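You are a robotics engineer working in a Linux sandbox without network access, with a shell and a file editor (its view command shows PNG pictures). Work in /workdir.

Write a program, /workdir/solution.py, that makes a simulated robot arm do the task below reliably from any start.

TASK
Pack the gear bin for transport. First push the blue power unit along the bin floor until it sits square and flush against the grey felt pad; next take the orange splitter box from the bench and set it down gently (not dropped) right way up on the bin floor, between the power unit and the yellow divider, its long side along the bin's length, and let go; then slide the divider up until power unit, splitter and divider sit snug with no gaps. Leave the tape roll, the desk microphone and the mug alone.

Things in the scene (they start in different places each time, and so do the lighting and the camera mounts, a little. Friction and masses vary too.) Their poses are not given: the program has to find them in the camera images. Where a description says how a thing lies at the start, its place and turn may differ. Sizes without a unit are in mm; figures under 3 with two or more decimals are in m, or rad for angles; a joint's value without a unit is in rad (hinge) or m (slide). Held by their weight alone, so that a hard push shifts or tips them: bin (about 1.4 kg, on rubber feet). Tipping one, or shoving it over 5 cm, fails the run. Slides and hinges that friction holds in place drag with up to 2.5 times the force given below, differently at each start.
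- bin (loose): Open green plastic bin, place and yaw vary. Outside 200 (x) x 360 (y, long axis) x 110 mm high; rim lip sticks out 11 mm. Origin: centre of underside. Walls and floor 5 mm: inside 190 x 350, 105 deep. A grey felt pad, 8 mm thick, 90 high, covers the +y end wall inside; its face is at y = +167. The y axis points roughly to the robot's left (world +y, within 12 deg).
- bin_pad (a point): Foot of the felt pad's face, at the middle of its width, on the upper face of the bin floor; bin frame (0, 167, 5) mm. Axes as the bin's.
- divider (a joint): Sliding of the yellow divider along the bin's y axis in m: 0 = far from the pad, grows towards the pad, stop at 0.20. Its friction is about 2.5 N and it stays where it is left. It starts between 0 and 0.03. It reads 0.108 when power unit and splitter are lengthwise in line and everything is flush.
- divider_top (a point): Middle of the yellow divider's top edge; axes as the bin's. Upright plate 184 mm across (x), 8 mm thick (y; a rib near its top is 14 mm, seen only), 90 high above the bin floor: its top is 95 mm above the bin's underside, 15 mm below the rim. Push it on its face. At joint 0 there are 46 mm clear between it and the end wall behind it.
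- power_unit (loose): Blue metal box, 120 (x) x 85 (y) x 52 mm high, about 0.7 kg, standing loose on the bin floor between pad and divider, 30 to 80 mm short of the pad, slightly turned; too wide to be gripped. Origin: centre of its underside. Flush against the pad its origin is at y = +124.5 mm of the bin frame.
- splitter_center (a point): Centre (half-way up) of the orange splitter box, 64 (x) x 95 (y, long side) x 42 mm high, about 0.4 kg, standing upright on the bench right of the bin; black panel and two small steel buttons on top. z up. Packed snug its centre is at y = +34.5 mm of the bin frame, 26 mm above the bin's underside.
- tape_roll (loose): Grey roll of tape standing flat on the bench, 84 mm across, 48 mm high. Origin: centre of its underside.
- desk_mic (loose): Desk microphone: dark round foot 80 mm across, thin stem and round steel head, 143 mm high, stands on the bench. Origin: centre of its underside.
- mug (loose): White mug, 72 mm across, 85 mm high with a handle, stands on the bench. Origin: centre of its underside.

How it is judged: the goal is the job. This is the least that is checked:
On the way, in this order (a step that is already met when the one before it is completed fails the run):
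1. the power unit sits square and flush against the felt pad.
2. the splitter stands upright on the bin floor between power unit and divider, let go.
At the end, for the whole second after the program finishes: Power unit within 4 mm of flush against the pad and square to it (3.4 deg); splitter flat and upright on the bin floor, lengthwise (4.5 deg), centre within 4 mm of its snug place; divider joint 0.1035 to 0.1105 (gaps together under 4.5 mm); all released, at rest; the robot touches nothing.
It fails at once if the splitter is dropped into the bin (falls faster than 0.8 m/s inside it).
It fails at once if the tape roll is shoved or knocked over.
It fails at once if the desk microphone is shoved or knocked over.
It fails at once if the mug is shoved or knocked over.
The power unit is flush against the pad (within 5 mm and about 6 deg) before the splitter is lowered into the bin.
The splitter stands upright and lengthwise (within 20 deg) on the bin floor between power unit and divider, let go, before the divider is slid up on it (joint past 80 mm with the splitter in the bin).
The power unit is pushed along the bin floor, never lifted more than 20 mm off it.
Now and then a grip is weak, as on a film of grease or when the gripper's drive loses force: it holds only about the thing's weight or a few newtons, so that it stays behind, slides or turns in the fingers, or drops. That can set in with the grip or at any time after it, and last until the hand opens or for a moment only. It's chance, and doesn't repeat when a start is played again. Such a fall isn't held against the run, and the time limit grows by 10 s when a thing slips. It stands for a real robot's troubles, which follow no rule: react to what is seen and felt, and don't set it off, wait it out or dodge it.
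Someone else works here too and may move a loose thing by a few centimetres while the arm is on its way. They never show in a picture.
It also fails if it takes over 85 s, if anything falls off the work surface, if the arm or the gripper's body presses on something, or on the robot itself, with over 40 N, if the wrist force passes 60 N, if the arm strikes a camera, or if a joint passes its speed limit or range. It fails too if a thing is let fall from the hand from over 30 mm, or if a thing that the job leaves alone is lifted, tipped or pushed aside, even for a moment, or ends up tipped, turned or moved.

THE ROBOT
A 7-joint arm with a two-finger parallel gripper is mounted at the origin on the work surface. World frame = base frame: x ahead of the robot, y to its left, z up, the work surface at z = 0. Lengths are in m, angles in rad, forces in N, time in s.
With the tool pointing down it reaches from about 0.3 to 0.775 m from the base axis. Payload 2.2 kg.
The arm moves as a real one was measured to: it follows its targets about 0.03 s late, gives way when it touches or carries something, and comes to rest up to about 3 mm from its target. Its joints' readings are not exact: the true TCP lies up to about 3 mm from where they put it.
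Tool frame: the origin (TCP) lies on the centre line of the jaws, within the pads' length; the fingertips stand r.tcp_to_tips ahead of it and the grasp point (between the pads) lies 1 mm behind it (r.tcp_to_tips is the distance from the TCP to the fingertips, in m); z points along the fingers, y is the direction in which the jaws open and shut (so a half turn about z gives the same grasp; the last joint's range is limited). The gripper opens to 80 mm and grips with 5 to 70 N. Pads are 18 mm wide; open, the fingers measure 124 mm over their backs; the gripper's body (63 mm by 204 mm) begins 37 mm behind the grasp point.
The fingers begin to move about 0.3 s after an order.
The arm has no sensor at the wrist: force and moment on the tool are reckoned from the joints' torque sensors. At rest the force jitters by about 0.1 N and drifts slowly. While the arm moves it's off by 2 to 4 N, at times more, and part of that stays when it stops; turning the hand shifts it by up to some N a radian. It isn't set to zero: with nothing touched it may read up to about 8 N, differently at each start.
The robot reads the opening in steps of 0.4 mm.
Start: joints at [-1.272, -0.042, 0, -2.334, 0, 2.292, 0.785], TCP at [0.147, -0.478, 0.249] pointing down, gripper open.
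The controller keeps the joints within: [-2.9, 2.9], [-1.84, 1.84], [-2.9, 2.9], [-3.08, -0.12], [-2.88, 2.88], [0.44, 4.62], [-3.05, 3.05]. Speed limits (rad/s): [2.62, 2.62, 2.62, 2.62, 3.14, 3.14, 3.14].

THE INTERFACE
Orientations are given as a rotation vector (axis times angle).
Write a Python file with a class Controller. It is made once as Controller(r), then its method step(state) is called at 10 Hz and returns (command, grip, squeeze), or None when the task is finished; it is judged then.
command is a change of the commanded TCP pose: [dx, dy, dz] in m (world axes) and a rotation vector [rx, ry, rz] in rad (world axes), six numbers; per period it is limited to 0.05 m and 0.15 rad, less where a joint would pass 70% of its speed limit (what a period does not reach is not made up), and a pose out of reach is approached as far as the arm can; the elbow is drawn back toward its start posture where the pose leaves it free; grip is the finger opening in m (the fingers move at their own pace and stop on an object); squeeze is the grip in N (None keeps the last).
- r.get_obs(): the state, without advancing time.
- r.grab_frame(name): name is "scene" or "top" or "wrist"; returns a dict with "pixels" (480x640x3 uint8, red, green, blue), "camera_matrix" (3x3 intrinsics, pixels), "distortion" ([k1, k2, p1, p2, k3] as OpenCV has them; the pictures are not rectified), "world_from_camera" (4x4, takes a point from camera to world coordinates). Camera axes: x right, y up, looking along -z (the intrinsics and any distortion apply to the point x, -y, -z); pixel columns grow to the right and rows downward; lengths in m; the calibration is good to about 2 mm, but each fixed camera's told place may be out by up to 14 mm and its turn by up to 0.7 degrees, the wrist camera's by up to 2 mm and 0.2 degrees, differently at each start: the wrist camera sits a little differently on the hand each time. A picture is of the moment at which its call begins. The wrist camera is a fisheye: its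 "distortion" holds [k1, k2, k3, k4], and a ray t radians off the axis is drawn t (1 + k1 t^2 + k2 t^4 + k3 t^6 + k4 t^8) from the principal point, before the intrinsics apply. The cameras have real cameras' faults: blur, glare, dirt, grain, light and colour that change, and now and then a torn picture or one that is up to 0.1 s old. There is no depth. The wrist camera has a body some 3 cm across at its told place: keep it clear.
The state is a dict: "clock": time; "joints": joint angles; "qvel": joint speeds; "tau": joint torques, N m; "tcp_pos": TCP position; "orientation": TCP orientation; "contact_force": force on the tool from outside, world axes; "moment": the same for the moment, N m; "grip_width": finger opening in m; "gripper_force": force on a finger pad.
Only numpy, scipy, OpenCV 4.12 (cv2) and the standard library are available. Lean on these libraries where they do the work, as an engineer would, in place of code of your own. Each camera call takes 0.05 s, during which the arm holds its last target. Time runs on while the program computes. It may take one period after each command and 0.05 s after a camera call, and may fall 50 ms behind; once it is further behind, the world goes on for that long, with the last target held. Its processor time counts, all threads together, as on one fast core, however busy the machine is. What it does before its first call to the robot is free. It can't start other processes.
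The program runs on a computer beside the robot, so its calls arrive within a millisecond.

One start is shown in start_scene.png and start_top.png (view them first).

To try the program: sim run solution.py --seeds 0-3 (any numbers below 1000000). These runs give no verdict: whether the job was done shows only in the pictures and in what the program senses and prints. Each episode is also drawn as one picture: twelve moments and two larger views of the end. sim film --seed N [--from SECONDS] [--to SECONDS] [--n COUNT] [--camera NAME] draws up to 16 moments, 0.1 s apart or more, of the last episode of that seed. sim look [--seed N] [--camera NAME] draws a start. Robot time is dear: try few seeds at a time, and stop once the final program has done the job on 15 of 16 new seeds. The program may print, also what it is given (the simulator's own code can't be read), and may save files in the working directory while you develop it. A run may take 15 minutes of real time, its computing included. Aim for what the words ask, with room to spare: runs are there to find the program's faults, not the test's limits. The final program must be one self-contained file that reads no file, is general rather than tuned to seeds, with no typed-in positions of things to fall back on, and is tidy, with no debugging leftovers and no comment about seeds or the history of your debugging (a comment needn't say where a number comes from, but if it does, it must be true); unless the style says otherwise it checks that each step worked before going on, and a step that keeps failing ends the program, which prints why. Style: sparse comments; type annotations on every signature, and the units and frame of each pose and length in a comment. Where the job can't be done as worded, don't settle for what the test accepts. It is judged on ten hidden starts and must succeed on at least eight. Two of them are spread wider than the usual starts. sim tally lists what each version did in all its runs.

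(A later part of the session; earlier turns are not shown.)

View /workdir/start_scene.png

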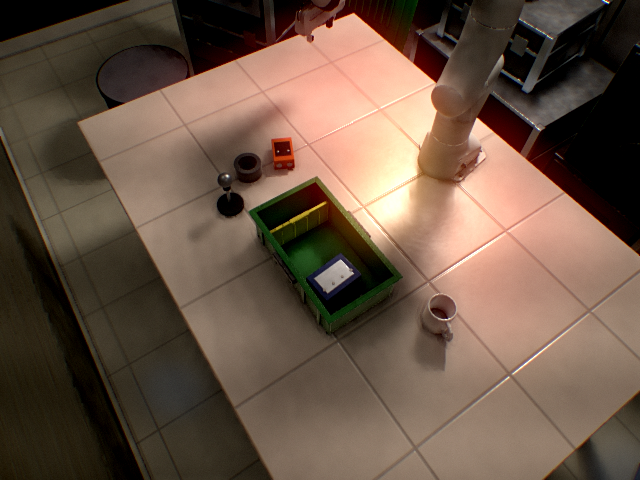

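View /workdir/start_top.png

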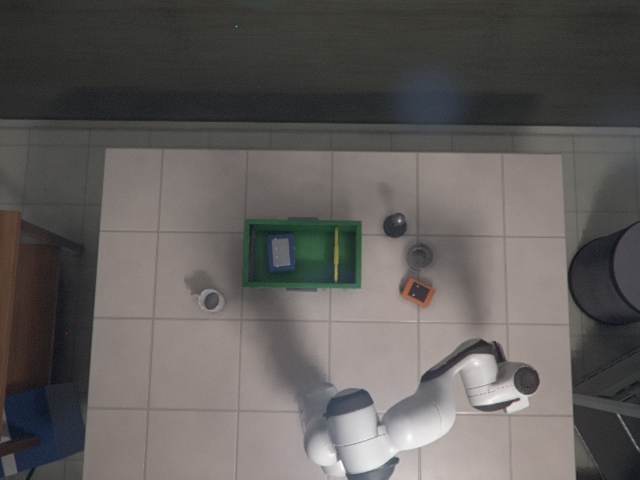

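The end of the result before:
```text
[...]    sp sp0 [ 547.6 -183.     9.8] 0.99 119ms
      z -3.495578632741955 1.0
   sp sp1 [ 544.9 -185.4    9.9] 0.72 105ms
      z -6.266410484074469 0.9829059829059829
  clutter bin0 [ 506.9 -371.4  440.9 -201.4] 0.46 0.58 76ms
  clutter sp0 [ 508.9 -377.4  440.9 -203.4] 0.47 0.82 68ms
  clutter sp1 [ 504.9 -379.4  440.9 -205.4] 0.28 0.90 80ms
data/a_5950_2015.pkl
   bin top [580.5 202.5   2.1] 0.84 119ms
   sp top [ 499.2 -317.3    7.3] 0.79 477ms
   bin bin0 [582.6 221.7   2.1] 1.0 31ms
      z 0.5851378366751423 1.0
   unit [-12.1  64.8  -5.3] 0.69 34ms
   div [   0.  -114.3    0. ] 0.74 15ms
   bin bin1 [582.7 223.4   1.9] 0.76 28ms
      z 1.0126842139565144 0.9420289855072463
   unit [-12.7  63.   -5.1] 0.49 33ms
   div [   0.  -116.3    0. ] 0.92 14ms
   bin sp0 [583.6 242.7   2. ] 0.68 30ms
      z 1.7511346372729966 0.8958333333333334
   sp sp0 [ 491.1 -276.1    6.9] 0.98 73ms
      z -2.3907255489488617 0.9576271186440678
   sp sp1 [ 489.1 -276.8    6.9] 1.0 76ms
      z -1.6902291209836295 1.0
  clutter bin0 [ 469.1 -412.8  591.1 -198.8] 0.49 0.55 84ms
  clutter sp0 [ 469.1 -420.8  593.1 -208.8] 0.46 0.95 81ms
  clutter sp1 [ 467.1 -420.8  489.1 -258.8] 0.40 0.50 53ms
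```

```bash
cd /workdir; cat > dev/t2.py <<'E'
import sys,time,glob,pickle;sys.path.insert(0,'dev')
from a_vision import *
def mk(f):
    s=f['st'];T=np.eye(4);T[:3,:3]=Rotation.from_rotvec(s['orientation']).as_matrix();T[:3,3]=s['tcp_pos'];T=T@pose(z=.008)
    return View(f,hand_blinds(T,s['grip_width']) if f['name']=='wrist' else [])
def draw(v,shape,f):
    p=v.around(shape,f.at,.01,400); t=tint(p.rgb,shape.colour); t=np.dstack([t/t.max()*255]*3)
    pts,n=p.outline(shape,f.at); px=p.project(apply(f.at,pts)); out=[]
    for im in (p.rgb[...,::-1]*(.6+.4*p.seen[...,None]),t):
        im=cv2.resize(np.ascontiguousarray(im).astype('u1'),(400,400))
        for q in px: cv2.circle(im,tuple(np.round(q).astype(int)),1,(0,0,255),-1)
        out.append(im)
    return out
if __name__=='__main__':
  rows=[]
  for fn in sorted(glob.glob('data/a_*')):
    L=pickle.load(open(fn,'rb')); d={(f['name'],f['tag']):mk(f) for f in L}
    b=d['top','start'].locate(BIN,pose(.52,.1),.25,.3);s=d['top','start'].locate(SPLITTER,pose(.52,-.27),.25,1.5)
    v=d['wrist','bin0'];b=v.locate(BIN,b.at,.06,.13)
    u=v.locate(UNIT,b.at@pose(0,.07,FLOOR_Z),.08,.4)
    r=v.search(DIVIDER,b.at@pose(0,-.1,FLOOR_Z),.06,np.zeros(1));y=(np.linalg.inv(b.at)@r)[1,3]
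    dv=v.fit(DIVIDER,lambda q:b.at@pose(0,q[0],FLOOR_Z),np.array([y]))
    s=d['wrist','sp1'].locate(SPLITTER,s.at,.08,1.5)
    rows.append(np.hstack(draw(v,UNIT,u)+draw(v,DIVIDER,dv)+draw(d['wrist','sp1'],SPLITTER,s)[:1]))
  cv2.imwrite('m.png',np.vstack(rows))
E
python3 dev/t2.py
```

View /workdir/m.png

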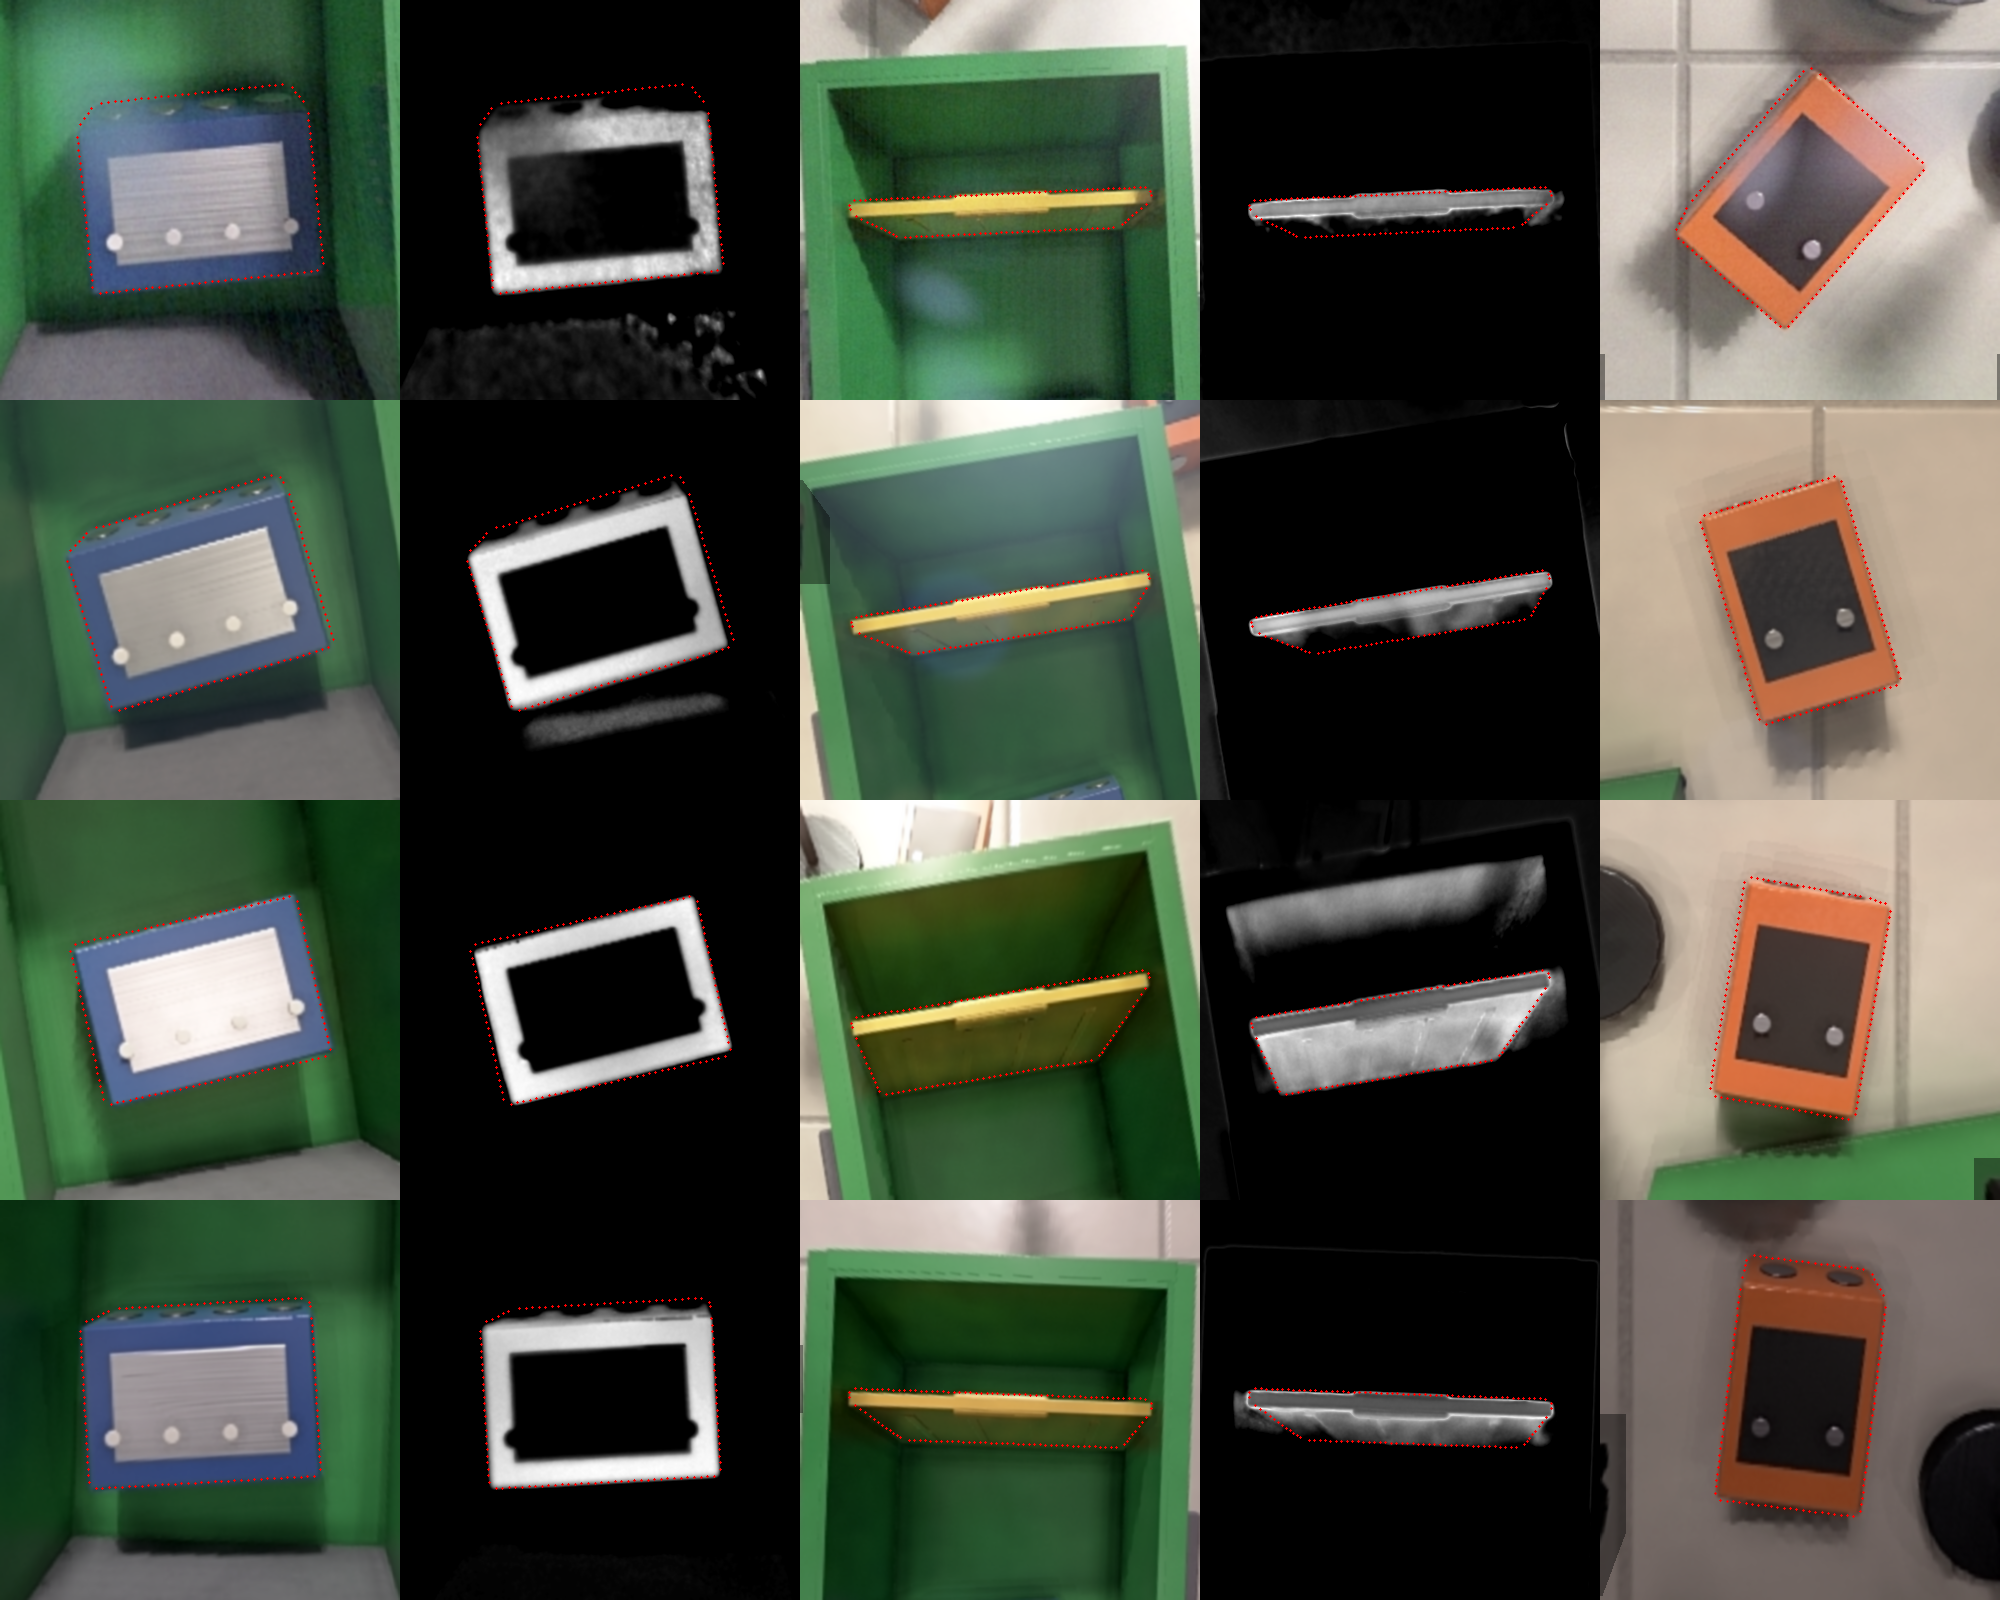

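```bash
cd /workdir; python3 - <<'E'
import re
s=open('dev/a_vision.py').read()
a=s.index('def tint(');b=s.index('class Plan')
s=s[:a]+'''@dataclass(frozen=True)
class Shape:
    colour: tuple[float, float, float]  # weights of red, green and blue that make it stand out
    points: Array  # m, own frame; their convex hull is the outline


BIN = Shape((-0.7, 1.0, -0.3),
            np.r_[corners((-0.111, -0.191, RIM_Z - 0.004), (0.111, 0.191, RIM_Z)),
                  corners((-0.100, -0.180, 0.0), (0.100, 0.180, 0.010))])
UNIT = Shape((0.0, -1.0, 1.0), block(UNIT_SIZE))
SPLITTER = Shape((1.0, -0.8, -0.2), block(SPLITTER_SIZE))
DIVIDER_TOP = Shape((1.0, 0.0, -0.7), block(DIVIDER_SIZE)[1::2])


'''+s[b:]
s=s.replace('''    def edges(self''','''    def tint(self, shape: Shape) -> Array:
        """How strongly each pixel has the shape's colour, relative to the light round it."""
        light = cv2.blur(cv2.transform(self.rgb, np.ones((1, 3))), (41, 41))
        return cv2.transform(self.rgb, np.array([shape.colour])) / (light + 40)

    def edges(self''')
s=s.replace("cv2.GaussianBlur(tint(plan.rgb, shape.colour), (0, 0), 0.8), 0.05","plan.tint(shape), 0.06").replace("tint(plan.rgb, shape.colour)","plan.tint(shape)")
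open('dev/a_vision.py','w').write(s)
s=open('dev/t.py').read()
s=s.replace('DIVIDER,','DIVIDER_TOP,').replace("print('      z',f.values[3]*1e3,f.support)\n    if","print('      z',f.values[3]*1e3,f.support)\n    if k!='sp0':b=f\n    if")
s=s.replace("c1.add(d['wrist',k])","c1.add(View(d['wrist',k].frame,d['wrist',k].blinds+[apply(s.at,SPLITTER.points),apply(b.at,BIN.points)]))").replace("b=v.locate(BIN,b.at,.06,.13)","b=v.locate(BIN,b.at,.06,.13) if k!='sp0' else b")
open('dev/t.py','w').write(s)
E
python3 dev/t.py
```

```text
data/a_5169_605.pkl
   bin top [520.1  94.1  -2.4] 0.91 94ms
   sp top [ 458.7 -250.9   41. ] 0.99 406ms
   bin bin0 [521.5 102.7  -2.7] 1.0 32ms
      z 0.9585720974307812 1.0
   unit [14.8 75.8 -2.8] 0.86 57ms
   div [   0.  -109.1    0. ] 0.71 26ms
   bin bin1 [521.6 103.6  -2.8] 0.95 51ms
      z 1.6338550871919053 1.0
   unit [15.  75.  -2.8] 0.85 59ms
   div [   0.  -109.4    0. ] 0.76 23ms
   bin sp0 [521.3 103.   -2.7] 1.0 0ms
      z -0.1293155635785988 0.9043478260869565
   sp sp0 [ 458.5 -241.2   40.9] 0.99 122ms
      z -4.266336946034489 1.0
   sp sp1 [ 456.6 -241.1   41. ] 0.72 143ms
      z -2.1434062378553693 0.7241379310344828
  clutter bin0 [ 524.6 -367.1  596.6 -261.1] 0.50 0.70 76ms
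  clutter sp0 [ 524.6 -367.1  594.6 -263.1] 0.43 0.79 67ms
  clutter sp1 [ 522.6 -367.1  596.6 -263.1] 0.43 0.77 65ms
data/a_5376_1028.pkl
   bin top [540.6 127.4  -9.4] 0.98 77ms
   sp top [ 652.4 -153.7  -17.9] 0.92 493ms
   bin bin0 [528.8 123.5  -9.3] 0.99 44ms
      z -0.8520506238090872 1.0
   unit [ 3.2 80.2 -6.8] 1.0 49ms
   div [  0.  -97.8   0. ] 0.71 13ms
   bin bin1 [528.7 124.6  -9.2] 0.93 37ms
      z -0.49664688957662245 0.9295774647887324
   unit [ 3.3 79.7 -6.7] 0.97 33ms
   div [  0.  -98.2   0. ] 0.67 13ms
   bin sp0 [528.6 124.3  -9.2] 0.93 0ms
      z -2.107875836998727 0.7733333333333333
   sp sp0 [ 641.3 -155.5  -16.7] 1.0 118ms
      z -5.414130774290115 1.0
   sp sp1 [ 656.6 -163.8  -16.7] 0.99 124ms
      z -3.9761559983803103 1.0
  clutter bin0 [ 544.6 -393.8  430.6 -257.8] 0.38 0.45 81ms
  clutter sp0 [ 546.6 -393.8  436.6 -251.8] 0.41 0.44 78ms
  clutter sp1 [ 470.6 -251.8  552.6 -339.8] 0.28 0.76 52ms
data/a_5389_1371.pkl
   bin top [589.   77.4 -10.3] 0.5 80ms
   sp top [ 532.3 -179.5   10.7] 0.93 434ms
   bin bin0 [603.4  76.7  -9.4] 0.59 37ms
      z -2.7389223897506128 0.9587628865979382
   unit [ 3.3 62.7 -4.9] 1.0 41ms
   div [   0.  -111.4    0. ] 0.75 18ms
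   bin bin1 [602.7  79.   -9.1] 0.82 38ms
      z -2.2619638046566535 0.8311688311688312
   unit [ 3.8 62.3 -5. ] 1.0 46ms
   div [   0. -112.    0.] 0.82 26ms
   bin sp0 [602.8  78.8  -9.2] 0.83 0ms
      z -2.3635666559830995 0.9224137931034483
   sp sp0 [ 547.3 -183.2    9.9] 0.81 114ms
      z -6.119524699952157 1.0
   sp sp1 [ 544.8 -186.7   10.1] 0.5 119ms
      z -7.743032320175654 1.0
  clutter bin0 [ 506.8 -370.7  440.8 -202.7] 0.45 0.58 72ms
  clutter sp0 [ 508.8 -376.7  440.8 -204.7] 0.46 0.81 71ms
  clutter sp1 [ 504.8 -378.7  438.8 -204.7] 0.29 0.90 65ms
data/a_5950_2015.pkl
   bin top [580.3 201.9   1.8] 0.89 81ms
   sp top [ 499.8 -318.3    7.5] 0.96 398ms
   bin bin0 [582.7 221.6   2. ] 1.0 35ms
      z 0.8157332759067552 1.0
   unit [-12.2  65.5  -5.2] 1.0 41ms
   div [   0.  -111.6    0. ] 0.71 18ms
   bin bin1 [582.7 222.1   2. ] 0.94 32ms
      z 1.1339137693139087 0.9428571428571428
   unit [-12.3  64.6  -5.1] 0.88 48ms
   div [   0.  -112.3    0. ] 0.82 19ms
   bin sp0 [582.7 222.    2. ] 0.94 0ms
      z 0.4280083707386595 0.8301886792452831
   sp sp0 [ 490.8 -277.3    7.2] 0.84 101ms
      z -6.589436586210279 1.0
   sp sp1 [ 489.1 -278.1    7.4] 1.0 105ms
      z -3.590464261880743 1.0
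  clutter bin0 [ 469.1 -414.1  591.1 -198.1] 0.49 0.55 63ms
  clutter sp0 [ 469.1 -420.1  591.1 -210.1] 0.46 0.93 67ms
  clutter sp1 [ 467.1 -422.1  587.1 -210.1] 0.40 0.49 68ms
```

```bash
cd /workdir; python3 - <<'E'
s=open('dev/a_vision.py').read()
s=s.replace("SPLITTER = Shape((1.0, -0.8, -0.2), block(SPLITTER_SIZE))","SPLITTER = Shape((1.0, -0.8, -0.2), block(SPLITTER_SIZE - BEVEL))")
s=s.replace("DIVIDER_SIZE =","BEVEL = 0.001  # rounded edges make the splitter look this much smaller\nDIVIDER_SIZE =")
a=s.index("        turns = np.linspace(-spread");b=s.index("class Clutter")
s=s[:a]+'''        step = max(0.1, 0.011 / shape.radius)
        rough = self.search(shape, near, reach, step * np.arange(-(spread // step), spread / step))
        return self.fit(shape, lambda v: pose(v[0], v[1], near[2, 3], v[2]), planar(rough))

    def without(self, *things: Array) -> View:
        """The same picture with more boxes (corners in m, world frame) masked out."""
        return View(self.frame, self.blinds + list(things))


'''+s[b:]
s=s.replace('''is the outline
''','''is the outline

    @property
    def radius(self) -> float:
        """Largest distance (m) from the shape's own z axis."""
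        return np.linalg.norm(self.points[:, :2], axis=1).max()
''')
s=s.replace("half = np.linalg.norm(shape.points[:, :2], axis=1).max() + margin","half = shape.radius + margin")
a=s.index("        tape = cv2.minMaxLoc");b=s.index("def hand_blinds")
s=s[:a]+'''
        def in_turn(first: Array, second: Array) -> tuple[float, Array]:
            _, score, _, peak = cv2.minMaxLoc(first)
            rest = cv2.circle(second.copy(), peak, int(0.07 / self.SCALE), 0.0, -1)
            _, more, _, other = cv2.minMaxLoc(rest)
            return score + more, self.centre - self.HALF + np.array([peak, other]) * self.SCALE

        score, (tape, mic) = in_turn(self.tape_votes, self.mic_votes)
        rival, swapped = in_turn(self.mic_votes, self.tape_votes)
        return (tape, mic) if score > rival else (swapped[1], swapped[0])


'''+s[b:]
open('dev/a_vision.py','w').write(s)
E
cat > dev/b_plan.py <<'E'


# -------------------------------------------------------------------------------- planning

GRASP_OPENING = 0.078  # m
PLACE_TURN = np.radians(48)  # of the splitter, so that the hand fits between the bin's walls
PLACE_Y = 0.016  # m, bin frame
PIVOT_BEHIND = 0.062  # m from its centre to the point the splitter turns about when pushed
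LEAN = np.radians(16)  # keeps the hand's body off the wall while a fingertip works next to it
NUDGE_Z = FLOOR_Z + SPLITTER_SIZE[2] - 0.014  # m, bin frame
NUDGE_X = 0.076  # m, bin frame: as near to a wall as the fingertips go

# Rows of (half-size x, half-size y, centre x, centre y, front z) in m, hand frame. Each box runs
# back along -z without end, so it also holds the room that a straight approach needs.
HAND_BOXES = np.array(
    [(0.011, GRASP_OPENING / 2 + back, 0, 0, z)
     for back, z in ((0.012, 0.0), (0.017, -0.012), (0.022, -0.024), (0.026, -0.034))]
    + [(0.0315, BODY_HALF_LENGTH, 0, 0, -0.046), (0.02, 0.02, 0.07, 0.007, -0.073),
       (0.07, 0.07, 0, 0, -0.14)])
SPLITTER_BOXES = np.array([(SPLITTER_SIZE[0] / 2, SPLITTER_SIZE[1] / 2, 0, 0, 0.0)])


def balls(points: Array, z: float, radius: float) -> Array:
    """Rows of (x, y, z, radius) in m, in the frame of the plane `points`."""
    return np.c_[points, np.full((len(points), 2), (z, radius))]


def loop(half_x: float, half_y: float) -> Array:
    """Points (m) round a rectangle about the origin."""
    ends = np.array([(1, 1), (-1, 1), (-1, -1), (1, -1), (1, 1)]) * (half_x, half_y)
    return np.vstack([np.linspace(a, b, int(np.linalg.norm(b - a) / 0.012), endpoint=False)
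                      for a, b in zip(ends, ends[1:])])


def obstacles(bin_at: Array, tape: Array, mic: Array, near: Array) -> Array:
    """Bin, tape roll and microphone round `near`, as balls; poses and places in m, world frame."""
    rim = np.vstack([balls(loop(0.111, 0.191), RIM_Z, 0.001), balls(loop(0.1, 0.18), 0.04, 0.001),
                     balls(loop(WALL_X, 0.175), RIM_Z, 0.001)])
    rim[:, :3] = apply(bin_at, rim[:, :3])
    every = np.vstack([rim, balls(tape + circle(TAPE_RADIUS, 32), TAPE_HEIGHT, 0.001),
                       balls(mic + circle(MIC_FOOT_RADIUS, 32), MIC_FOOT_HEIGHT, 0.001),
                       balls(mic[None], MIC_HEAD_Z, MIC_HEAD_RADIUS),
                       balls(mic[None], 0.09, 0.012), balls(mic[None], 0.06, 0.008)])
    return every[np.linalg.norm(every[:, :2] - near[:2], axis=1) < 0.24]


def clearance(poses: Array, boxes: Array, things: Array) -> Array:
    """Least gap (m) between `boxes` and the balls `things` for each of many world poses."""
    local = (things[None, :, :3] - poses[:, None, :3, 3]) @ poses[:, :3, :3]
    gaps = np.full(len(poses), 0.1)
    for half_x, half_y, x, y, z in boxes:
        dx = np.maximum(np.abs(local[..., 0] - x) - half_x, 0)
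        dy = np.maximum(np.abs(local[..., 1] - y) - half_y, 0)
        dz = np.maximum(local[..., 2] - z, 0)
        distance = np.sqrt(dx ** 2 + dy ** 2 + dz ** 2) - things[:, 3]
        gaps = np.minimum(gaps, distance.min(axis=1, initial=0.1))
    return gaps


def hand_room(poses: Array, things: Array) -> Array:
    """Clearance (m) of the hand at many world poses; negative where the arm cannot hold one."""
    x, y = poses[:, 0, 3], poses[:, 1, 3]
    last_joint = np.pi / 4 + np.arctan2(y, x) - np.arctan2(poses[:, 1, 0], poses[:, 0, 0])
    held = (np.abs(last_joint) + np.abs(poses[:, 2, 0]) < 2.8) & (np.abs(np.hypot(x, y) - 0.54) < 0.23)
    held &= poses[:, 0, 0] > -0.85
    return np.where(held, clearance(poses, HAND_BOXES, things), -1.0)


def grasp(side: int, along: float, depth: float, pitch: float = 0.0) -> Array:
    """Hand pose in the splitter's frame: camera at its `side` end, pads `along` (m) from its
    centre, fingertips `depth` (m) below its top."""
    pad = 0.009
    return hand(0, along, SPLITTER_SIZE[2] - depth + pad, side * np.pi / 2, pitch) @ pose(z=pad)


def grasp_table(options: list[tuple], cost: Callable[..., float]) -> tuple[Array, Array]:
    """Hand poses in the splitter's frame, and the clearance (m) worth giving up to avoid each."""
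    return np.array([grasp(*o) for o in options]), np.array([cost(*o) for o in options])


UPRIGHT_GRASPS = grasp_table(
    list(product((-1, 1), (0.010, 0.002), (0.024, 0.018))),
    lambda side, along, depth: 0.001 * side + 0.2 * (0.010 - along) + 0.5 * (0.024 - depth))
LEANING_GRASPS = grasp_table(
    list(product((-1, 1), np.linspace(-0.032, 0.032, 9), (0.021, 0.016), np.linspace(-0.52, 0.52, 9))),
    lambda side, along, depth, pitch: 0.0005 * side + 0.05 * abs(along) + 0.3 * (0.021 - depth)
    + 0.005 * abs(pitch))


def best_grasp(at: Array, table: tuple[Array, Array], things: Array) -> tuple[Array, float]:
    """Best hand pose (splitter's frame) for the splitter at world pose `at`, and its clearance (m)."""
    grasps, costs = table
    room = hand_room(at @ grasps, things)
    best = np.argmax(np.minimum(room, 0.014) - costs)
    return grasps[best], room[best]


def plan_shift(at: Array, held: Array, things: Array) -> Array | None:
    """Nearby world pose at which the splitter can be gripped from straight above.

    `at` is its world pose and `held` the hand's pose in its frame while it is taken there.
    """
    steps = np.linspace(-0.075, 0.075, 7)
    moves = np.array(list(product(steps, steps, np.linspace(-1.05, 1.05, 7))))
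    moves = moves[np.argsort(np.linalg.norm(moves * [1, 1, 0.06], axis=1))]
    wanted = min(0.008, hand_room((at @ held)[None], things)[0] - 0.001)
    for margin, move in product((0.018, 0.011), moves):
        end = at @ pose(move[0], move[1], 0, move[2])
        if hand_room(end @ UPRIGHT_GRASPS[0][::4], things).max() < margin:
            continue
        path = np.array([at @ pose(x, y, 0, yaw) for x, y, yaw in np.linspace(0, move, 9)[1:]])
        if (hand_room(path @ held, things).min() > wanted
                and clearance(path @ DOWN, SPLITTER_BOXES, things).min() > 0.005):
            return end
    return None


def extent(turn: float) -> Array:
    """Half the splitter's x and y extent (m) when it is turned by `turn` (rad)."""
    return np.abs(pose(yaw=turn)[:2, :2]) @ SPLITTER_SIZE[:2] / 2


def turning_stroke(start: Array, side: int, y_range: tuple[float, float]) -> list[Array]:
    """Hand poses (bin frame) that turn the splitter with closed fingers, as far as there is room.

    `start` is its x, y (m) and yaw (rad) in the bin frame. The fingers push near one end of the
    long face at `side` of x, with the hand's y kept within `y_range` (m).
    """
    x, y, turn = start
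    sense = np.sign(turn)
    end = -side * sense
    about = pose(x, y, 0, turn) @ pose(y=-end * PIVOT_BEHIND)
    path = []
    for gap, turned in [(0.006, 0.0)] + [(0.0, a) for a in np.arange(0, abs(turn) - 0.3, 0.04)]:
        box = about @ pose(yaw=-sense * turned) @ pose(y=end * PIVOT_BEHIND)
        touch = apply(box, np.array([side * (SPLITTER_SIZE[0] / 2 + gap), end * 0.034, 0]))
        tip_x, tip_y = touch[:2] + np.array([side * 0.006, side * sense * 0.012])
        half = extent(turn - sense * turned)
        if (abs(tip_x) > NUDGE_X or not y_range[0] < tip_y < y_range[1]
                or half[0] - side * box[0, 3] > NUDGE_X - 0.004
                or turned and box[1, 3] + half[1] > PAD_Y - UNIT_SIZE[1]):
            break
        path.append(hand(tip_x, tip_y, NUDGE_Z, pitch=side * LEAN))
    return path


def squaring_stroke(start: Array, side: int, y_range: tuple[float, float]) -> list[Array]:
    """Hand poses (bin frame) that push the splitter square and to the middle with both fingers.

    The arguments are those of `turning_stroke`.
    """
    x, y, turn = start
    tip_y = np.clip(y, y_range[0], 0.030)
    outside = SPLITTER_SIZE[0] / 2 + 0.0065
    first = x + side * (outside / np.cos(turn) + 0.037 * np.tan(abs(turn)) + 0.005)
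    first -= (tip_y - y) * np.tan(turn)
    last = side * (outside + min(0.0, side * x - 0.055 * abs(turn)))
    if abs(first) > NUDGE_X + 0.004 or abs(tip_y - y) > 0.02:
        return []
    return [hand(tip_x, tip_y, NUDGE_Z, pitch=side * LEAN) for tip_x in (first, last)]


# ---------------------------------------------------------------------------------- moving


class Arm:
    """Motions of the hand, as generators that yield one command per period."""

    def __init__(self, robot: Any) -> None:
        self.robot = robot
        self.state = robot.get_obs()
        self.tips = pose(z=robot.tcp_to_tips)
        self.target = self.at
        self.opening, self.squeeze = MAX_OPENING, 20.0
        self.carrying = False

    @property
    def at(self) -> Array:
        """Measured hand pose, world frame."""
        tcp = pose(*self.state["tcp_pos"])
        tcp[:3, :3] = Rotation.from_rotvec(self.state["orientation"]).as_matrix()
        return tcp @ self.tips

    @property
    def force(self) -> Array:
        """N, world axes."""
        return np.array(self.state["contact_force"])

    @property
    def dropped(self) -> bool:
        return self.carrying and abs(self.state["grip_width"] - SPLITTER_SIZE[0]) > 0.008

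    def view(self, camera: str = "wrist") -> View:
        blinds = hand_blinds(self.at, self.state["grip_width"]) if camera == "wrist" else []
        return View(self.robot.grab_frame(camera), blinds)

    def send(self, at: Array) -> Steps:
        """One period towards the world pose `at`."""
        old, new = (p @ np.linalg.inv(self.tips) for p in (self.target, at))
        self.target = at
        turn = Rotation.from_matrix(new[:3, :3] @ old[:3, :3].T).as_rotvec()
        yield np.r_[new[:3, 3] - old[:3, 3], turn]

    def wait(self, seconds: float) -> Steps:
        for _ in range(round(seconds / PERIOD)):
            yield np.zeros(6)

    def move(self, goal: Array, speed: float = 0.4, limit: float = 25.0) -> Steps:
        """Ease to the world pose `goal` at up to `speed` (m/s).

        Returns False, having stopped, if the force changes by `limit` (N) or the load is lost.
        """
        start = hand_coordinates(self.target)
        change = hand_coordinates(goal) - start
        length, angle = np.linalg.norm(change[:3]), np.linalg.norm(change[3:])
        duration = max(1.5 * length / speed, np.sqrt(6 * length / 1.8), 1.5 * angle / 1.35,
                       np.sqrt(6 * angle / 6.0), PERIOD)
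        count = int(np.ceil(duration / PERIOD))
        rest = self.force
        for share in np.arange(1, count + 1) / count:
            before = self.target
            yield from self.send(hand(*(start + change * share ** 2 * (3 - 2 * share))))
            if np.linalg.norm(self.force - rest) > limit:
                yield from self.send(before)
                return False
            if self.dropped:
                return False
        return True

    def settle(self) -> Steps:
        """Come to rest in free space, and make up what the arm fell short of its target."""
        goal = self.target
        for _ in range(3):
            for _ in range(6):
                yield from self.wait(PERIOD)
                if np.abs(self.state["qvel"]).max() < 0.02:
                    break
            error = np.linalg.inv(goal) @ self.at
            if (np.linalg.norm(error[:3, 3]) < 0.002
                    and Rotation.from_matrix(error[:3, :3]).magnitude() < 0.012):
                return
            self.target = self.at
            yield from self.move(goal)

    def go(self, goal: Array, speed: float = 0.4) -> Steps:
        """Move through free space to the world pose `goal` and rest there."""
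        if not (yield from self.move(goal, speed)) and not self.dropped:
            raise Failure("the arm met something on its way")
        yield from self.settle()

    def rise(self, z: float) -> Steps:
        """Straight up, until the fingertips are at least at `z` (m, world frame)."""
        if z > self.target[2, 3]:
            yield from self.move(pose(z=z - self.target[2, 3]) @ self.target, limit=np.inf)

    def slide(self, goal: Array, speed: float, rest: Array, limit: float) -> Steps:
        """Move steadily to the place of the world pose `goal` at `speed` (m/s), until the force
        against the motion exceeds `rest` (N, world axes) by `limit` (N). Returns True if it did."""
        start, way = self.target, goal[:3, 3] - self.target[:3, 3]
        length = np.linalg.norm(way)
        count = max(1, round(length / speed / PERIOD))
        for step in range(1, count + 1):
            yield from self.send(pose(*way * step / count) @ start)
            if (rest - self.force) @ way > limit * length:
                return True
        return False

    def press(self, goal: Array, speed: float, limit: float) -> Steps:
        """Push a thing at `speed` (m/s) to a stop that is expected near the world pose `goal`.

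        `limit` (N) is more than it can take to keep the thing sliding.
        """
        rest = self.force
        way = goal[:3, 3] - self.target[:3, 3]
        length = np.linalg.norm(way)
        way /= length
        blocked = length > 0.010 and (yield from self.slide(pose(*-0.008 * way) @ goal, speed, rest, limit))
        if not blocked:
            yield from self.slide(pose(*0.008 * way) @ goal, 0.015, rest, limit)
        yield from self.wait(PERIOD)
        yield from self.move(pose(*-0.007 * way) @ self.target, limit=np.inf)

    def fingers(self, opening: float, squeeze: float = 20.0) -> Steps:
        """Order an opening (m) and a grip (N), and wait until the fingers stand still."""
        ordered = opening == self.opening
        self.opening, self.squeeze = opening, squeeze
        if not ordered:
            yield from self.wait(0.4)
        for _ in range(20):
            before = self.state["grip_width"]
            if abs(before - opening) < 0.0012:
                return
            yield from self.wait(PERIOD)
            if abs(self.state["grip_width"] - before) < 0.0003:
                return
E
cat > dev/c_task.py <<'E'


# --------------------------------------------------------------------------------- the job

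UNIT_FACE_Y = PAD_Y - UNIT_SIZE[1]  # m, bin frame: the power unit's free face when it is flush
OVER_RIM = 0.092  # m, bin frame: fingertip height at which all of the hand's body clears the rim
OVER_ALL = 0.165  # m, world frame: fingertip height that clears the microphone
GOOD_FIT = 0.5


class Controller:
    def __init__(self, r: Any) -> None:
        self.arm = Arm(r)
        self.bin = self.splitter = np.eye(4)  # world poses
        self.unit = np.zeros(3)  # x, y (m) and yaw (rad), bin frame
        self.divider = 0.0  # joint value, m
        self.bin_view: View | None = None
        self.job = self.pack()

    def step(self, state: dict) -> tuple[Array, float, float] | None:
        self.arm.state = state
        try:
            return next(self.job), self.arm.opening, self.arm.squeeze
        except StopIteration:
            print("Packed.")
        except Failure as failure:
            print(f"Stopped: {failure}.")
        return None

    def pack(self) -> Steps:
        yield from self.find_roughly()
        yield from self.push_unit()
        yield from self.bring_splitter()
        yield from self.align_splitter()
        yield from self.close_divider()

    # Looking.

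    def see(self, name: str, measure: Callable[[View], Fit], camera: str = "wrist") -> Steps:
        """Take pictures until `measure` gives a good fit; returns it and the picture."""
        for _ in range(4):
            view = self.arm.view(camera)
            fit = measure(view)
            if fit.support > GOOD_FIT:
                return fit, view
            yield from self.arm.wait(PERIOD)
        raise Failure(f"cannot make out the {name}")

    def find_roughly(self) -> Steps:
        """Search the bench in front of the robot with the overhead camera."""
        fit, _ = yield from self.see("bin", lambda v: v.locate(BIN, pose(0.55), 0.3, 0.45), "top")
        self.bin = fit.at
        right = self.bin @ pose(y=-0.42)
        fit, _ = yield from self.see("splitter", lambda v: v.locate(SPLITTER, right, 0.24, 1.6), "top")
        self.splitter = fit.at

    def measure_bin(self, view: View) -> Fit:
        """The bin's height is fitted too, which takes up the error in the arm's own."""
        level = view.locate(BIN, self.bin, 0.06, 0.15)
        return view.fit(BIN, lambda v: pose(v[0], v[1], v[3], v[2]), np.r_[level.values, self.bin[2, 3]])

    def measure_divider(self, view: View) -> Fit:
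        def model(joint: Array) -> Array:
            return self.bin @ pose(0, DIVIDER_HOME_Y + joint[0], FLOOR_Z)

        rough = view.search(DIVIDER_TOP, model(np.array([0.06])), 0.07, np.zeros(1))
        return view.fit(DIVIDER_TOP, model, self.in_bin(rough)[1:2] - DIVIDER_HOME_Y)

    def measure_unit(self, view: View) -> Fit:
        return view.locate(UNIT, self.bin @ pose(0, 0.08, FLOOR_Z), 0.07, 0.45)

    def in_bin(self, at: Array) -> Array:
        """x, y (m) and yaw (rad) in the bin frame of the world pose `at`."""
        return planar(np.linalg.inv(self.bin) @ at)

    def inspect_bin(self, height: float = 0.19) -> Steps:
        """Look into the bin with the fingertips `height` (m) above the bench."""
        yield from self.arm.go(self.bin @ hand(-0.05, 0.0, height))
        fit, self.bin_view = yield from self.see("bin", self.measure_bin)
        self.bin = fit.at
        fit = yield from self.see_in_bin("power unit", self.measure_unit)
        self.unit = self.in_bin(fit.at)
        fit = yield from self.see_in_bin("divider", self.measure_divider)
        self.divider = fit.values[0]

    def see_in_bin(self, name: str, measure: Callable[[View], Fit]) -> Steps:
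        """Like `see`, but begins with the picture in which the bin was just measured."""
        fit = measure(self.bin_view)
        if fit.support <= GOOD_FIT:
            fit, _ = yield from self.see(name, measure)
        return fit

    @property
    def divider_face(self) -> float:
        """y (m, bin frame) of the divider's face towards the pad."""
        return DIVIDER_HOME_Y + self.divider + DIVIDER_SIZE[1] / 2

    @property
    def unit_flush(self) -> bool:
        return UNIT_FACE_Y + UNIT_SIZE[1] / 2 - self.unit[1] < 0.0025 and abs(self.unit[2]) < 0.03

    # The power unit.

    def push_unit(self) -> Steps:
        self.arm.opening = 0.05
        yield from self.inspect_bin(0.24)
        for _ in range(4):
            if not self.unit_flush:
                yield from self.stroke_unit()
            if self.divider > 0.005:
                yield from self.open_divider()
            yield from self.inspect_bin()
            if self.unit_flush and self.divider < 0.008:
                return
        raise Failure("the power unit will not sit flush" if not self.unit_flush
                      else "the divider will not slide back")

    def stroke_unit(self) -> Steps:
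        """Push with the back of one finger, the hand rolled so that its body clears the divider."""
        arm = self.arm
        for _ in range(3):
            x, y, turn = planned = self.unit
            face = y - UNIT_SIZE[1] / 2 - 0.025 * abs(turn)
            gap = max(UNIT_FACE_Y - face, 0.02)
            x = np.clip(x - np.clip(0.007 * turn / gap, -0.02, 0.02), -0.045, 0.045)
            arm.opening = np.clip(2 * (face - self.divider_face - 0.075), 0.0, 0.05)
            back = arm.opening / 2 + 0.016

            def at(y: float, z: float = 0.042 + 0.2 * (arm.opening / 2 + 0.005)) -> Array:
                return self.bin @ hand(x, y, z, pitch=0.17, roll=0.21)

            start = face - back - 0.009
            yield from arm.go(at(start, 0.10))
            fit, _ = yield from self.see("power unit", self.measure_unit)
            self.unit = self.in_bin(fit.at)
            if np.linalg.norm((self.unit - planned) * [1, 1, 0.06]) < 0.005:
                break
            yield from self.inspect_bin()
        yield from arm.fingers(arm.opening)
        if (yield from arm.move(at(start), 0.12, limit=9.0)):
            yield from arm.wait(PERIOD)
            if back > 0.032:
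                yield from arm.press(at(UNIT_FACE_Y - back), 0.06, 11.0)
            else:
                yield from arm.slide(at(0.03), 0.06, arm.force, 11.0)
        yield from arm.rise(OVER_RIM)

    def open_divider(self) -> Steps:
        """Slide the divider back to its stop, which makes room for the hand."""
        arm = self.arm
        arm.opening = 0.02
        back = arm.opening / 2 + 0.014
        start = self.divider_face + back + 0.012
        yield from arm.move(self.bin @ hand(0, start + 0.015, OVER_RIM))
        yield from arm.fingers(arm.opening)
        yield from arm.move(self.bin @ hand(0, start, 0.078), 0.1, limit=9.0)
        home = self.divider_face - self.divider + back + 0.001
        yield from arm.slide(self.bin @ hand(0, home, 0.078), 0.04, arm.force, 13.0)
        yield from arm.move(self.bin @ hand(0, home + 0.015, OVER_RIM), limit=np.inf)

    # The splitter.

    def measure_splitter(self, view: View) -> Fit:
        near = pose(self.splitter[0, 3], self.splitter[1, 3], self.bin[2, 3])
        return view.locate(SPLITTER, near, 0.09, 1.6)

    def bring_splitter(self) -> Steps:
        self.arm.opening = GRASP_OPENING
        for _ in range(4):
            held, mic = yield from self.pick_splitter()
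            if (yield from self.place_splitter(held, mic)):
                return
            raise Failure("lost")
        raise Failure("the splitter keeps slipping from the fingers")

    def pick_splitter(self) -> Steps:
        """Grip the splitter from above; returns the hand's pose in its frame and the microphone's
        x, y (m, world frame). Where there is no room, it is first moved with a leaning hand."""
        arm = self.arm
        clutter = Clutter(self.splitter[:2, 3])

        def look() -> Steps:
            fit, view = yield from self.see("splitter", self.measure_splitter)
            self.splitter = fit.at
            clutter.add(view.without(apply(fit.at, SPLITTER.points), apply(self.bin, BIN.points)))
            return obstacles(self.bin, *clutter.places(), fit.at[:3, 3])

        clutter.add(self.bin_view.without(apply(self.bin, BIN.points)))
        yield from arm.rise(OVER_ALL)
        yield from arm.go(pose(*self.splitter[:2, 3]) @ hand(0, 0, 0.23, -0.5) @ pose(-0.06))
        things = yield from look()
        for _ in range(6):
            held, room = best_grasp(self.splitter, UPRIGHT_GRASPS, things)
            shifted = None
            if room < 0.006:
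                held, room = best_grasp(self.splitter, LEANING_GRASPS, things)
                shifted = plan_shift(self.splitter, held, things)
                if room < 0.003 or shifted is None:
                    raise Failure("there is no room for the hand round the splitter")
            yield from arm.go(self.backed_off(self.splitter @ held, OVER_ALL))
            things = yield from look()
            if hand_room((self.splitter @ held)[None], things)[0] < min(room - 0.003, 0.006):
                continue
            if (yield from self.close_on_splitter(held)):
                if shifted is None:
                    return held, clutter.places()[1]
                yield from self.shift_splitter(held, shifted)
            arm.carrying = False
            yield from arm.fingers(GRASP_OPENING)
            yield from arm.go(self.backed_off(arm.target, OVER_ALL))
            things = yield from look()
        raise Failure("cannot get a grip on the splitter")

    @staticmethod
    def backed_off(at: Array, z: float) -> Array:
        """The world hand pose `at`, drawn back along the fingers to height `z` (m)."""
        return at @ pose(z=(z - at[2, 3]) / at[2, 2])

    def close_on_splitter(self, held: Array) -> Steps:
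        """Go down to `held` (splitter's frame) and grip; False if it has moved or is not gripped."""
        arm = self.arm
        planned = self.splitter
        yield from arm.move(self.backed_off(planned @ held, OVER_ALL))
        yield from arm.go(self.backed_off(planned @ held, 0.062), 0.25)
        fit, _ = yield from self.see("splitter", lambda v: v.locate(SPLITTER, planned, 0.04, 0.5))
        x, y, turn = planar(np.linalg.inv(planned) @ fit.at)
        self.splitter = planned @ pose(x, y, 0, turn)
        if np.hypot(x, y) > 0.006 or abs(turn) > 0.05:
            return False
        if not (yield from arm.move(self.splitter @ held, 0.09, limit=8.0)):
            return False
        yield from arm.fingers(0.0, 50.0)
        arm.carrying = True
        return not arm.dropped

    def shift_splitter(self, held: Array, goal: Array) -> Steps:
        """Skim the splitter, gripped at `held` (its frame), over the bench to the world pose `goal`."""
        arm = self.arm
        lift = pose(z=0.004)
        if ((yield from arm.move(lift @ arm.target))
                and (yield from arm.move(lift @ goal @ held, 0.12, limit=12.0))):
            self.splitter = goal
        yield from arm.move(pose(z=-0.004) @ arm.target, 0.03)

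    def measure_held(self, view: View, held: Array) -> Fit:
        """The gripped splitter, which may have slid or swung from `held` (hand in its frame)."""
        nominal = self.arm.at @ np.linalg.inv(held)
        pads = pose(0, held[1, 3], held[2, 3] + 0.009)
        return view.fit(SPLITTER, lambda v: nominal @ pads @ pose(v[0], v[1], v[2], roll=v[3])
                        @ np.linalg.inv(pads), np.zeros(4))

    def place_splitter(self, held: Array, mic: Array) -> Steps:
        """Carry it over, lower it diagonally until it stands, and let go; False if it was lost."""
        arm = self.arm
        heading = PLACE_TURN + hand_coordinates(held)[3]
        hand_y = PLACE_Y + held[1, 3] * np.cos(PLACE_TURN)
        start = arm.target[:2, 3]
        way = (self.bin @ pose(0, hand_y))[:2, 3] - start
        passing = start + way * np.clip((mic - start) @ way / (way @ way), 0, 1)
        height = held[2, 3] + (0.158 if np.linalg.norm(passing - mic) < 0.10 else RIM_Z + 0.018)
        yield from arm.move(pose(z=height - arm.target[2, 3]) @ arm.target, 0.25)
        if arm.dropped:
            return False
        yield from arm.go(self.bin @ hand(0, hand_y, height, heading))
        if arm.dropped:
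            return False
        view = arm.view()
        inside = self.measure_held(view, held)
        fit = view.without(apply(inside.at, SPLITTER.points)).locate(BIN, self.bin, 0.05, 0.15)
        if fit.support > GOOD_FIT:
            self.bin = fit.at
        standing = FLOOR_Z + held[2, 3]
        yield from arm.move(self.bin @ hand(0, hand_y, height, heading))
        yield from arm.move(self.bin @ hand(0, hand_y, standing + 0.008, heading), 0.15, limit=10.0)
        yield from arm.wait(0.2)
        yield from arm.slide(self.bin @ hand(0, hand_y, standing - 0.006, heading), 0.015, arm.force, 5.0)
        arm.carrying = False
        yield from arm.fingers(0.076)
        yield from arm.rise(OVER_RIM)
        return True

    def inspect_splitter(self) -> Steps:
        """Look into the bin; returns the splitter's x, y (m) and yaw (rad) in the bin frame."""
        yield from self.inspect_bin(0.15)
        near = self.bin @ pose(0, -0.01, FLOOR_Z)
        fit = yield from self.see_in_bin("splitter", lambda v: v.locate(SPLITTER, near, 0.07, 1.6))
        return self.in_bin(fit.at)

    def align_splitter(self) -> Steps:
        arm = self.arm
        for _ in range(6):
            x, _, turn = start = yield from self.inspect_splitter()
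            if abs(turn) < 0.06 and abs(x) < 0.004:
                return
            y_range = (self.divider_face + BODY_HALF_LENGTH + 0.004, PAD_Y - BODY_HALF_LENGTH - 0.004)
            path = squaring_stroke(start, 1 if x > 0 else -1, y_range) if abs(turn) < 0.45 else []
            arm.opening = 0.05
            if not path:
                path = max((turning_stroke(start, side, y_range) for side in (1, -1)), key=len)
                arm.opening = 0.0
            if len(path) < 2:
                raise Failure("the fingers cannot get beside the splitter to turn it")
            yield from self.nudge([self.bin @ at for at in path])
        raise Failure("the splitter will not turn lengthwise")

    def nudge(self, path: list[Array]) -> Steps:
        """Go down beside the splitter, push along the world poses `path`, and come up again."""
        arm = self.arm
        yield from arm.go(pose(z=OVER_RIM - NUDGE_Z) @ path[0])
        yield from arm.fingers(arm.opening)
        if (yield from arm.move(path[0], 0.12, limit=8.0)):
            rest = arm.force
            for at in path[1:]:
                if (yield from arm.slide(at, 0.045, rest, 11.0)):
                    break
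            yield from arm.wait(PERIOD)
            way = path[0][:3, 3] - path[-1][:3, 3]
            yield from arm.move(pose(*0.005 * way / np.linalg.norm(way)) @ arm.target, limit=np.inf)
        yield from arm.rise(OVER_RIM)

    # The divider.

    def close_divider(self) -> Steps:
        """Push from behind with both fingers, the hand across the bin and its body above the rim."""
        arm = self.arm
        arm.opening = 0.05

        def behind(joint: float, z: float = 0.076) -> Array:
            y = DIVIDER_HOME_Y + joint - DIVIDER_SIZE[1] / 2 - FINGER_HALF_WIDTH
            return self.bin @ hand(0, y, z, np.pi / 2)

        for _ in range(3):
            yield from arm.go(behind(self.divider - 0.012, RIM_Z + 0.02))
            if (yield from arm.move(behind(self.divider - 0.012), 0.12, limit=8.0)):
                yield from arm.wait(PERIOD)
                yield from arm.press(behind(DIVIDER_SNUG), 0.06, 16.0)
            yield from arm.rise(RIM_Z + 0.01)
            _, y, turn = yield from self.inspect_splitter()
            if (self.unit_flush and abs(self.divider - DIVIDER_SNUG) < 0.0025 and abs(turn) < 0.04
                    and abs(UNIT_FACE_Y - SPLITTER_SIZE[1] / 2 - y) < 0.0025):
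                return
        raise Failure("the load will not close up snug")
E
cat > dev/d_debug.py <<'E'


import pickle, os, sys, time
np.set_printoptions(precision=1, suppress=True, linewidth=170)
_LOG = {'frames': [], 'states': []}
_C = [None]
def _t(): return '%5.1f' % _C[0].arm.state['clock']
def _wrap(cls, name, after=None):
    f = getattr(cls, name)
    def g(self, *a, **k):
        if after is None: print(_t(), '>', name)
        r = yield from f(self, *a, **k)
        if after: after(self, r, a)
        return r
    setattr(cls, name, g)
for _n in [n for n in ('stroke_unit','open_divider','pick_splitter','shift_splitter','place_splitter','nudge','close_divider','recover_splitter','find_fallen','right_splitter') if hasattr(Controller,n)]: _wrap(Controller, _n)
_U = [1e3, 1e3, 57.3]
_wrap(Controller, 'inspect_bin', lambda s, r, a: print(_t(), 'bin', planar(s.bin) * _U, 'z %.1f' % (s.bin[2,3]*1e3), 'unit', s.unit * _U, 'div %.1f' % (s.divider * 1e3)))
_wrap(Controller, 'inspect_splitter', lambda s, r, a: print(_t(), '   splitter', r * _U))
_wrap(Controller, 'close_on_splitter', lambda s, r, a: print(_t(), 'closed', r, planar(s.splitter) * _U, 'w %.1f' % (s.arm.state['grip_width']*1e3)))
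_wrap(Arm, 'move', lambda s, r, a: r or print(_t(), 'MOVE STOPPED', s.force, s.state['grip_width']))
_bg = best_grasp
def best_grasp(at, table, things):
    r = _bg(at, table, things); print(_t(), 'grasp', hand_coordinates(r[0])[1:5] * [1e3,1e3,57.3,57.3], 'room %.1f' % (r[1] * 1e3)); return r
_mh = Controller.measure_held
def _mh2(s, *a):
    r = _mh(s, *a); print(_t(), 'held', r.values * [1e3,1e3,1e3,57.3], '%.2f' % r.support); return r
Controller.measure_held = _mh2
_see = Controller.see
def _see2(s, name, measure, camera='wrist'):
    def m(v):
        f = measure(v)
        if f.support < .65: print(_t(), 'weak fit', name, '%.2f' % f.support, 'frame', len(_LOG['frames'])-1)
        return f
    return (yield from _see(s, name, m, camera))
Controller.see = _see2
_view = Arm.view
def _view2(s, camera='wrist'):
    v = _view(s, camera); _LOG['frames'].append((s.state['clock'], camera, v.frame, v.blinds, _C[0].bin.copy(), _C[0].splitter.copy(), s.at)); return v
Arm.view = _view2
_step = Controller.step
def _step2(s, st):
    _C[0] = s
    _LOG['states'].append((st, s.arm.target, s.bin))
    r = None
    try:
        r = _step(s, st)
    finally:
        if r is None:
            n = 'data/r_%d.pkl' % len(os.listdir('data')); print(_t(), 'log', n)
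            pickle.dump(_LOG, open(n, 'wb'))
    return r
Controller.step = _step2
E
cat > dev/mk.sh <<'E'
cat dev/a_vision.py dev/b_plan.py dev/c_task.py > solution.py; cat solution.py dev/d_debug.py > dev/dbg.py
E
sh dev/mk.sh; sim run dev/dbg.py --seeds 3
```

```text
seed 3: ran (62.99 s, 0.74 s of it while the program computed)
  peaks (forces smoothed over 0.04 s; joint_speed as a share of its limit): {'wrist_N': 11.93, 'joint_speed': 0.42}; upsets: ['splitter was moved 25 mm at 15.4 s']
  printed:
      3.9 bin [582.7 221.4   2.1] z 0.8 unit [-12.2  65.5  -5.2] div 13.4
      3.9 > stroke_unit
      6.5 bin [582.6 221.4   2. ] z 0.7 unit [-12.2  65.1  -5.2] div 13.0
     11.3 > open_divider
     14.2 bin [582.6 221.2   2.1] z 0.5 unit [-16.  123.3  -0.2] div 1.8
     14.2 > pick_splitter
     16.9 grasp [  2.  18. -90.  -0.] room 11.0
     18.7 grasp [  2.  18. -90.  -0.] room 1.3
     18.7 grasp [  1.2  21.1 -90.   -7.4] room 14.5
     22.7 closed True [ 488.8 -277.8    6.9] w 63.6
     22.7 > shift_splitter
     25.3 grasp [ 10.  18. -90.  -0.] room 18.4
     28.7 closed True [ 489.1 -276.1  -13. ] w 63.6
     28.7 > place_splitter
     33.0 held [-0.7  0.   0.8  0.4] 0.84
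     38.8 bin [582.7 221.5   1.9] z 0.6 unit [-16.6 122.9  -0.1] div 1.4
     38.8    splitter [ 7.  16.  48.2]
     38.8 > nudge
     43.7 bin [582.4 221.4   1.9] z 0.5 unit [-16.4 123.   -0. ] div 1.4
     43.7    splitter [-19.7   1.3   6.9]
     43.7 > nudge
     47.8 bin [582.8 221.4   1.9] z 0.6 unit [-16.6 123.   -0.1] div 1.3
     47.8    splitter [ 7.3 -1.4 -0. ]
     47.8 > nudge
     51.6 bin [582.6 221.3   1.9] z 0.5 unit [-16.5 123.   -0.1] div 1.4
     51.6    splitter [-4.9 -0.5  0.3]
     51.6 > nudge
     55.1 bin [582.6 221.4   1.9] z 0.5 unit [-16.5 123.   -0.2] div 1.4
     55.1    splitter [ 7.9 -0.4  0. ]
     55.1 > nudge
     58.8 bin [582.6 221.3   1.9] z 0.5 unit [-16.5 123.   -0.2] div 1.4
     58.8    splitter [-5.   0.6  0.4]
     58.8 > nudge
    Stopped: the splitter will not turn lengthwise.
     61.7 log data/r_4.pkl
seed 3 drawn, picture: /workdir/pics/film_8_3.png
1 run
```

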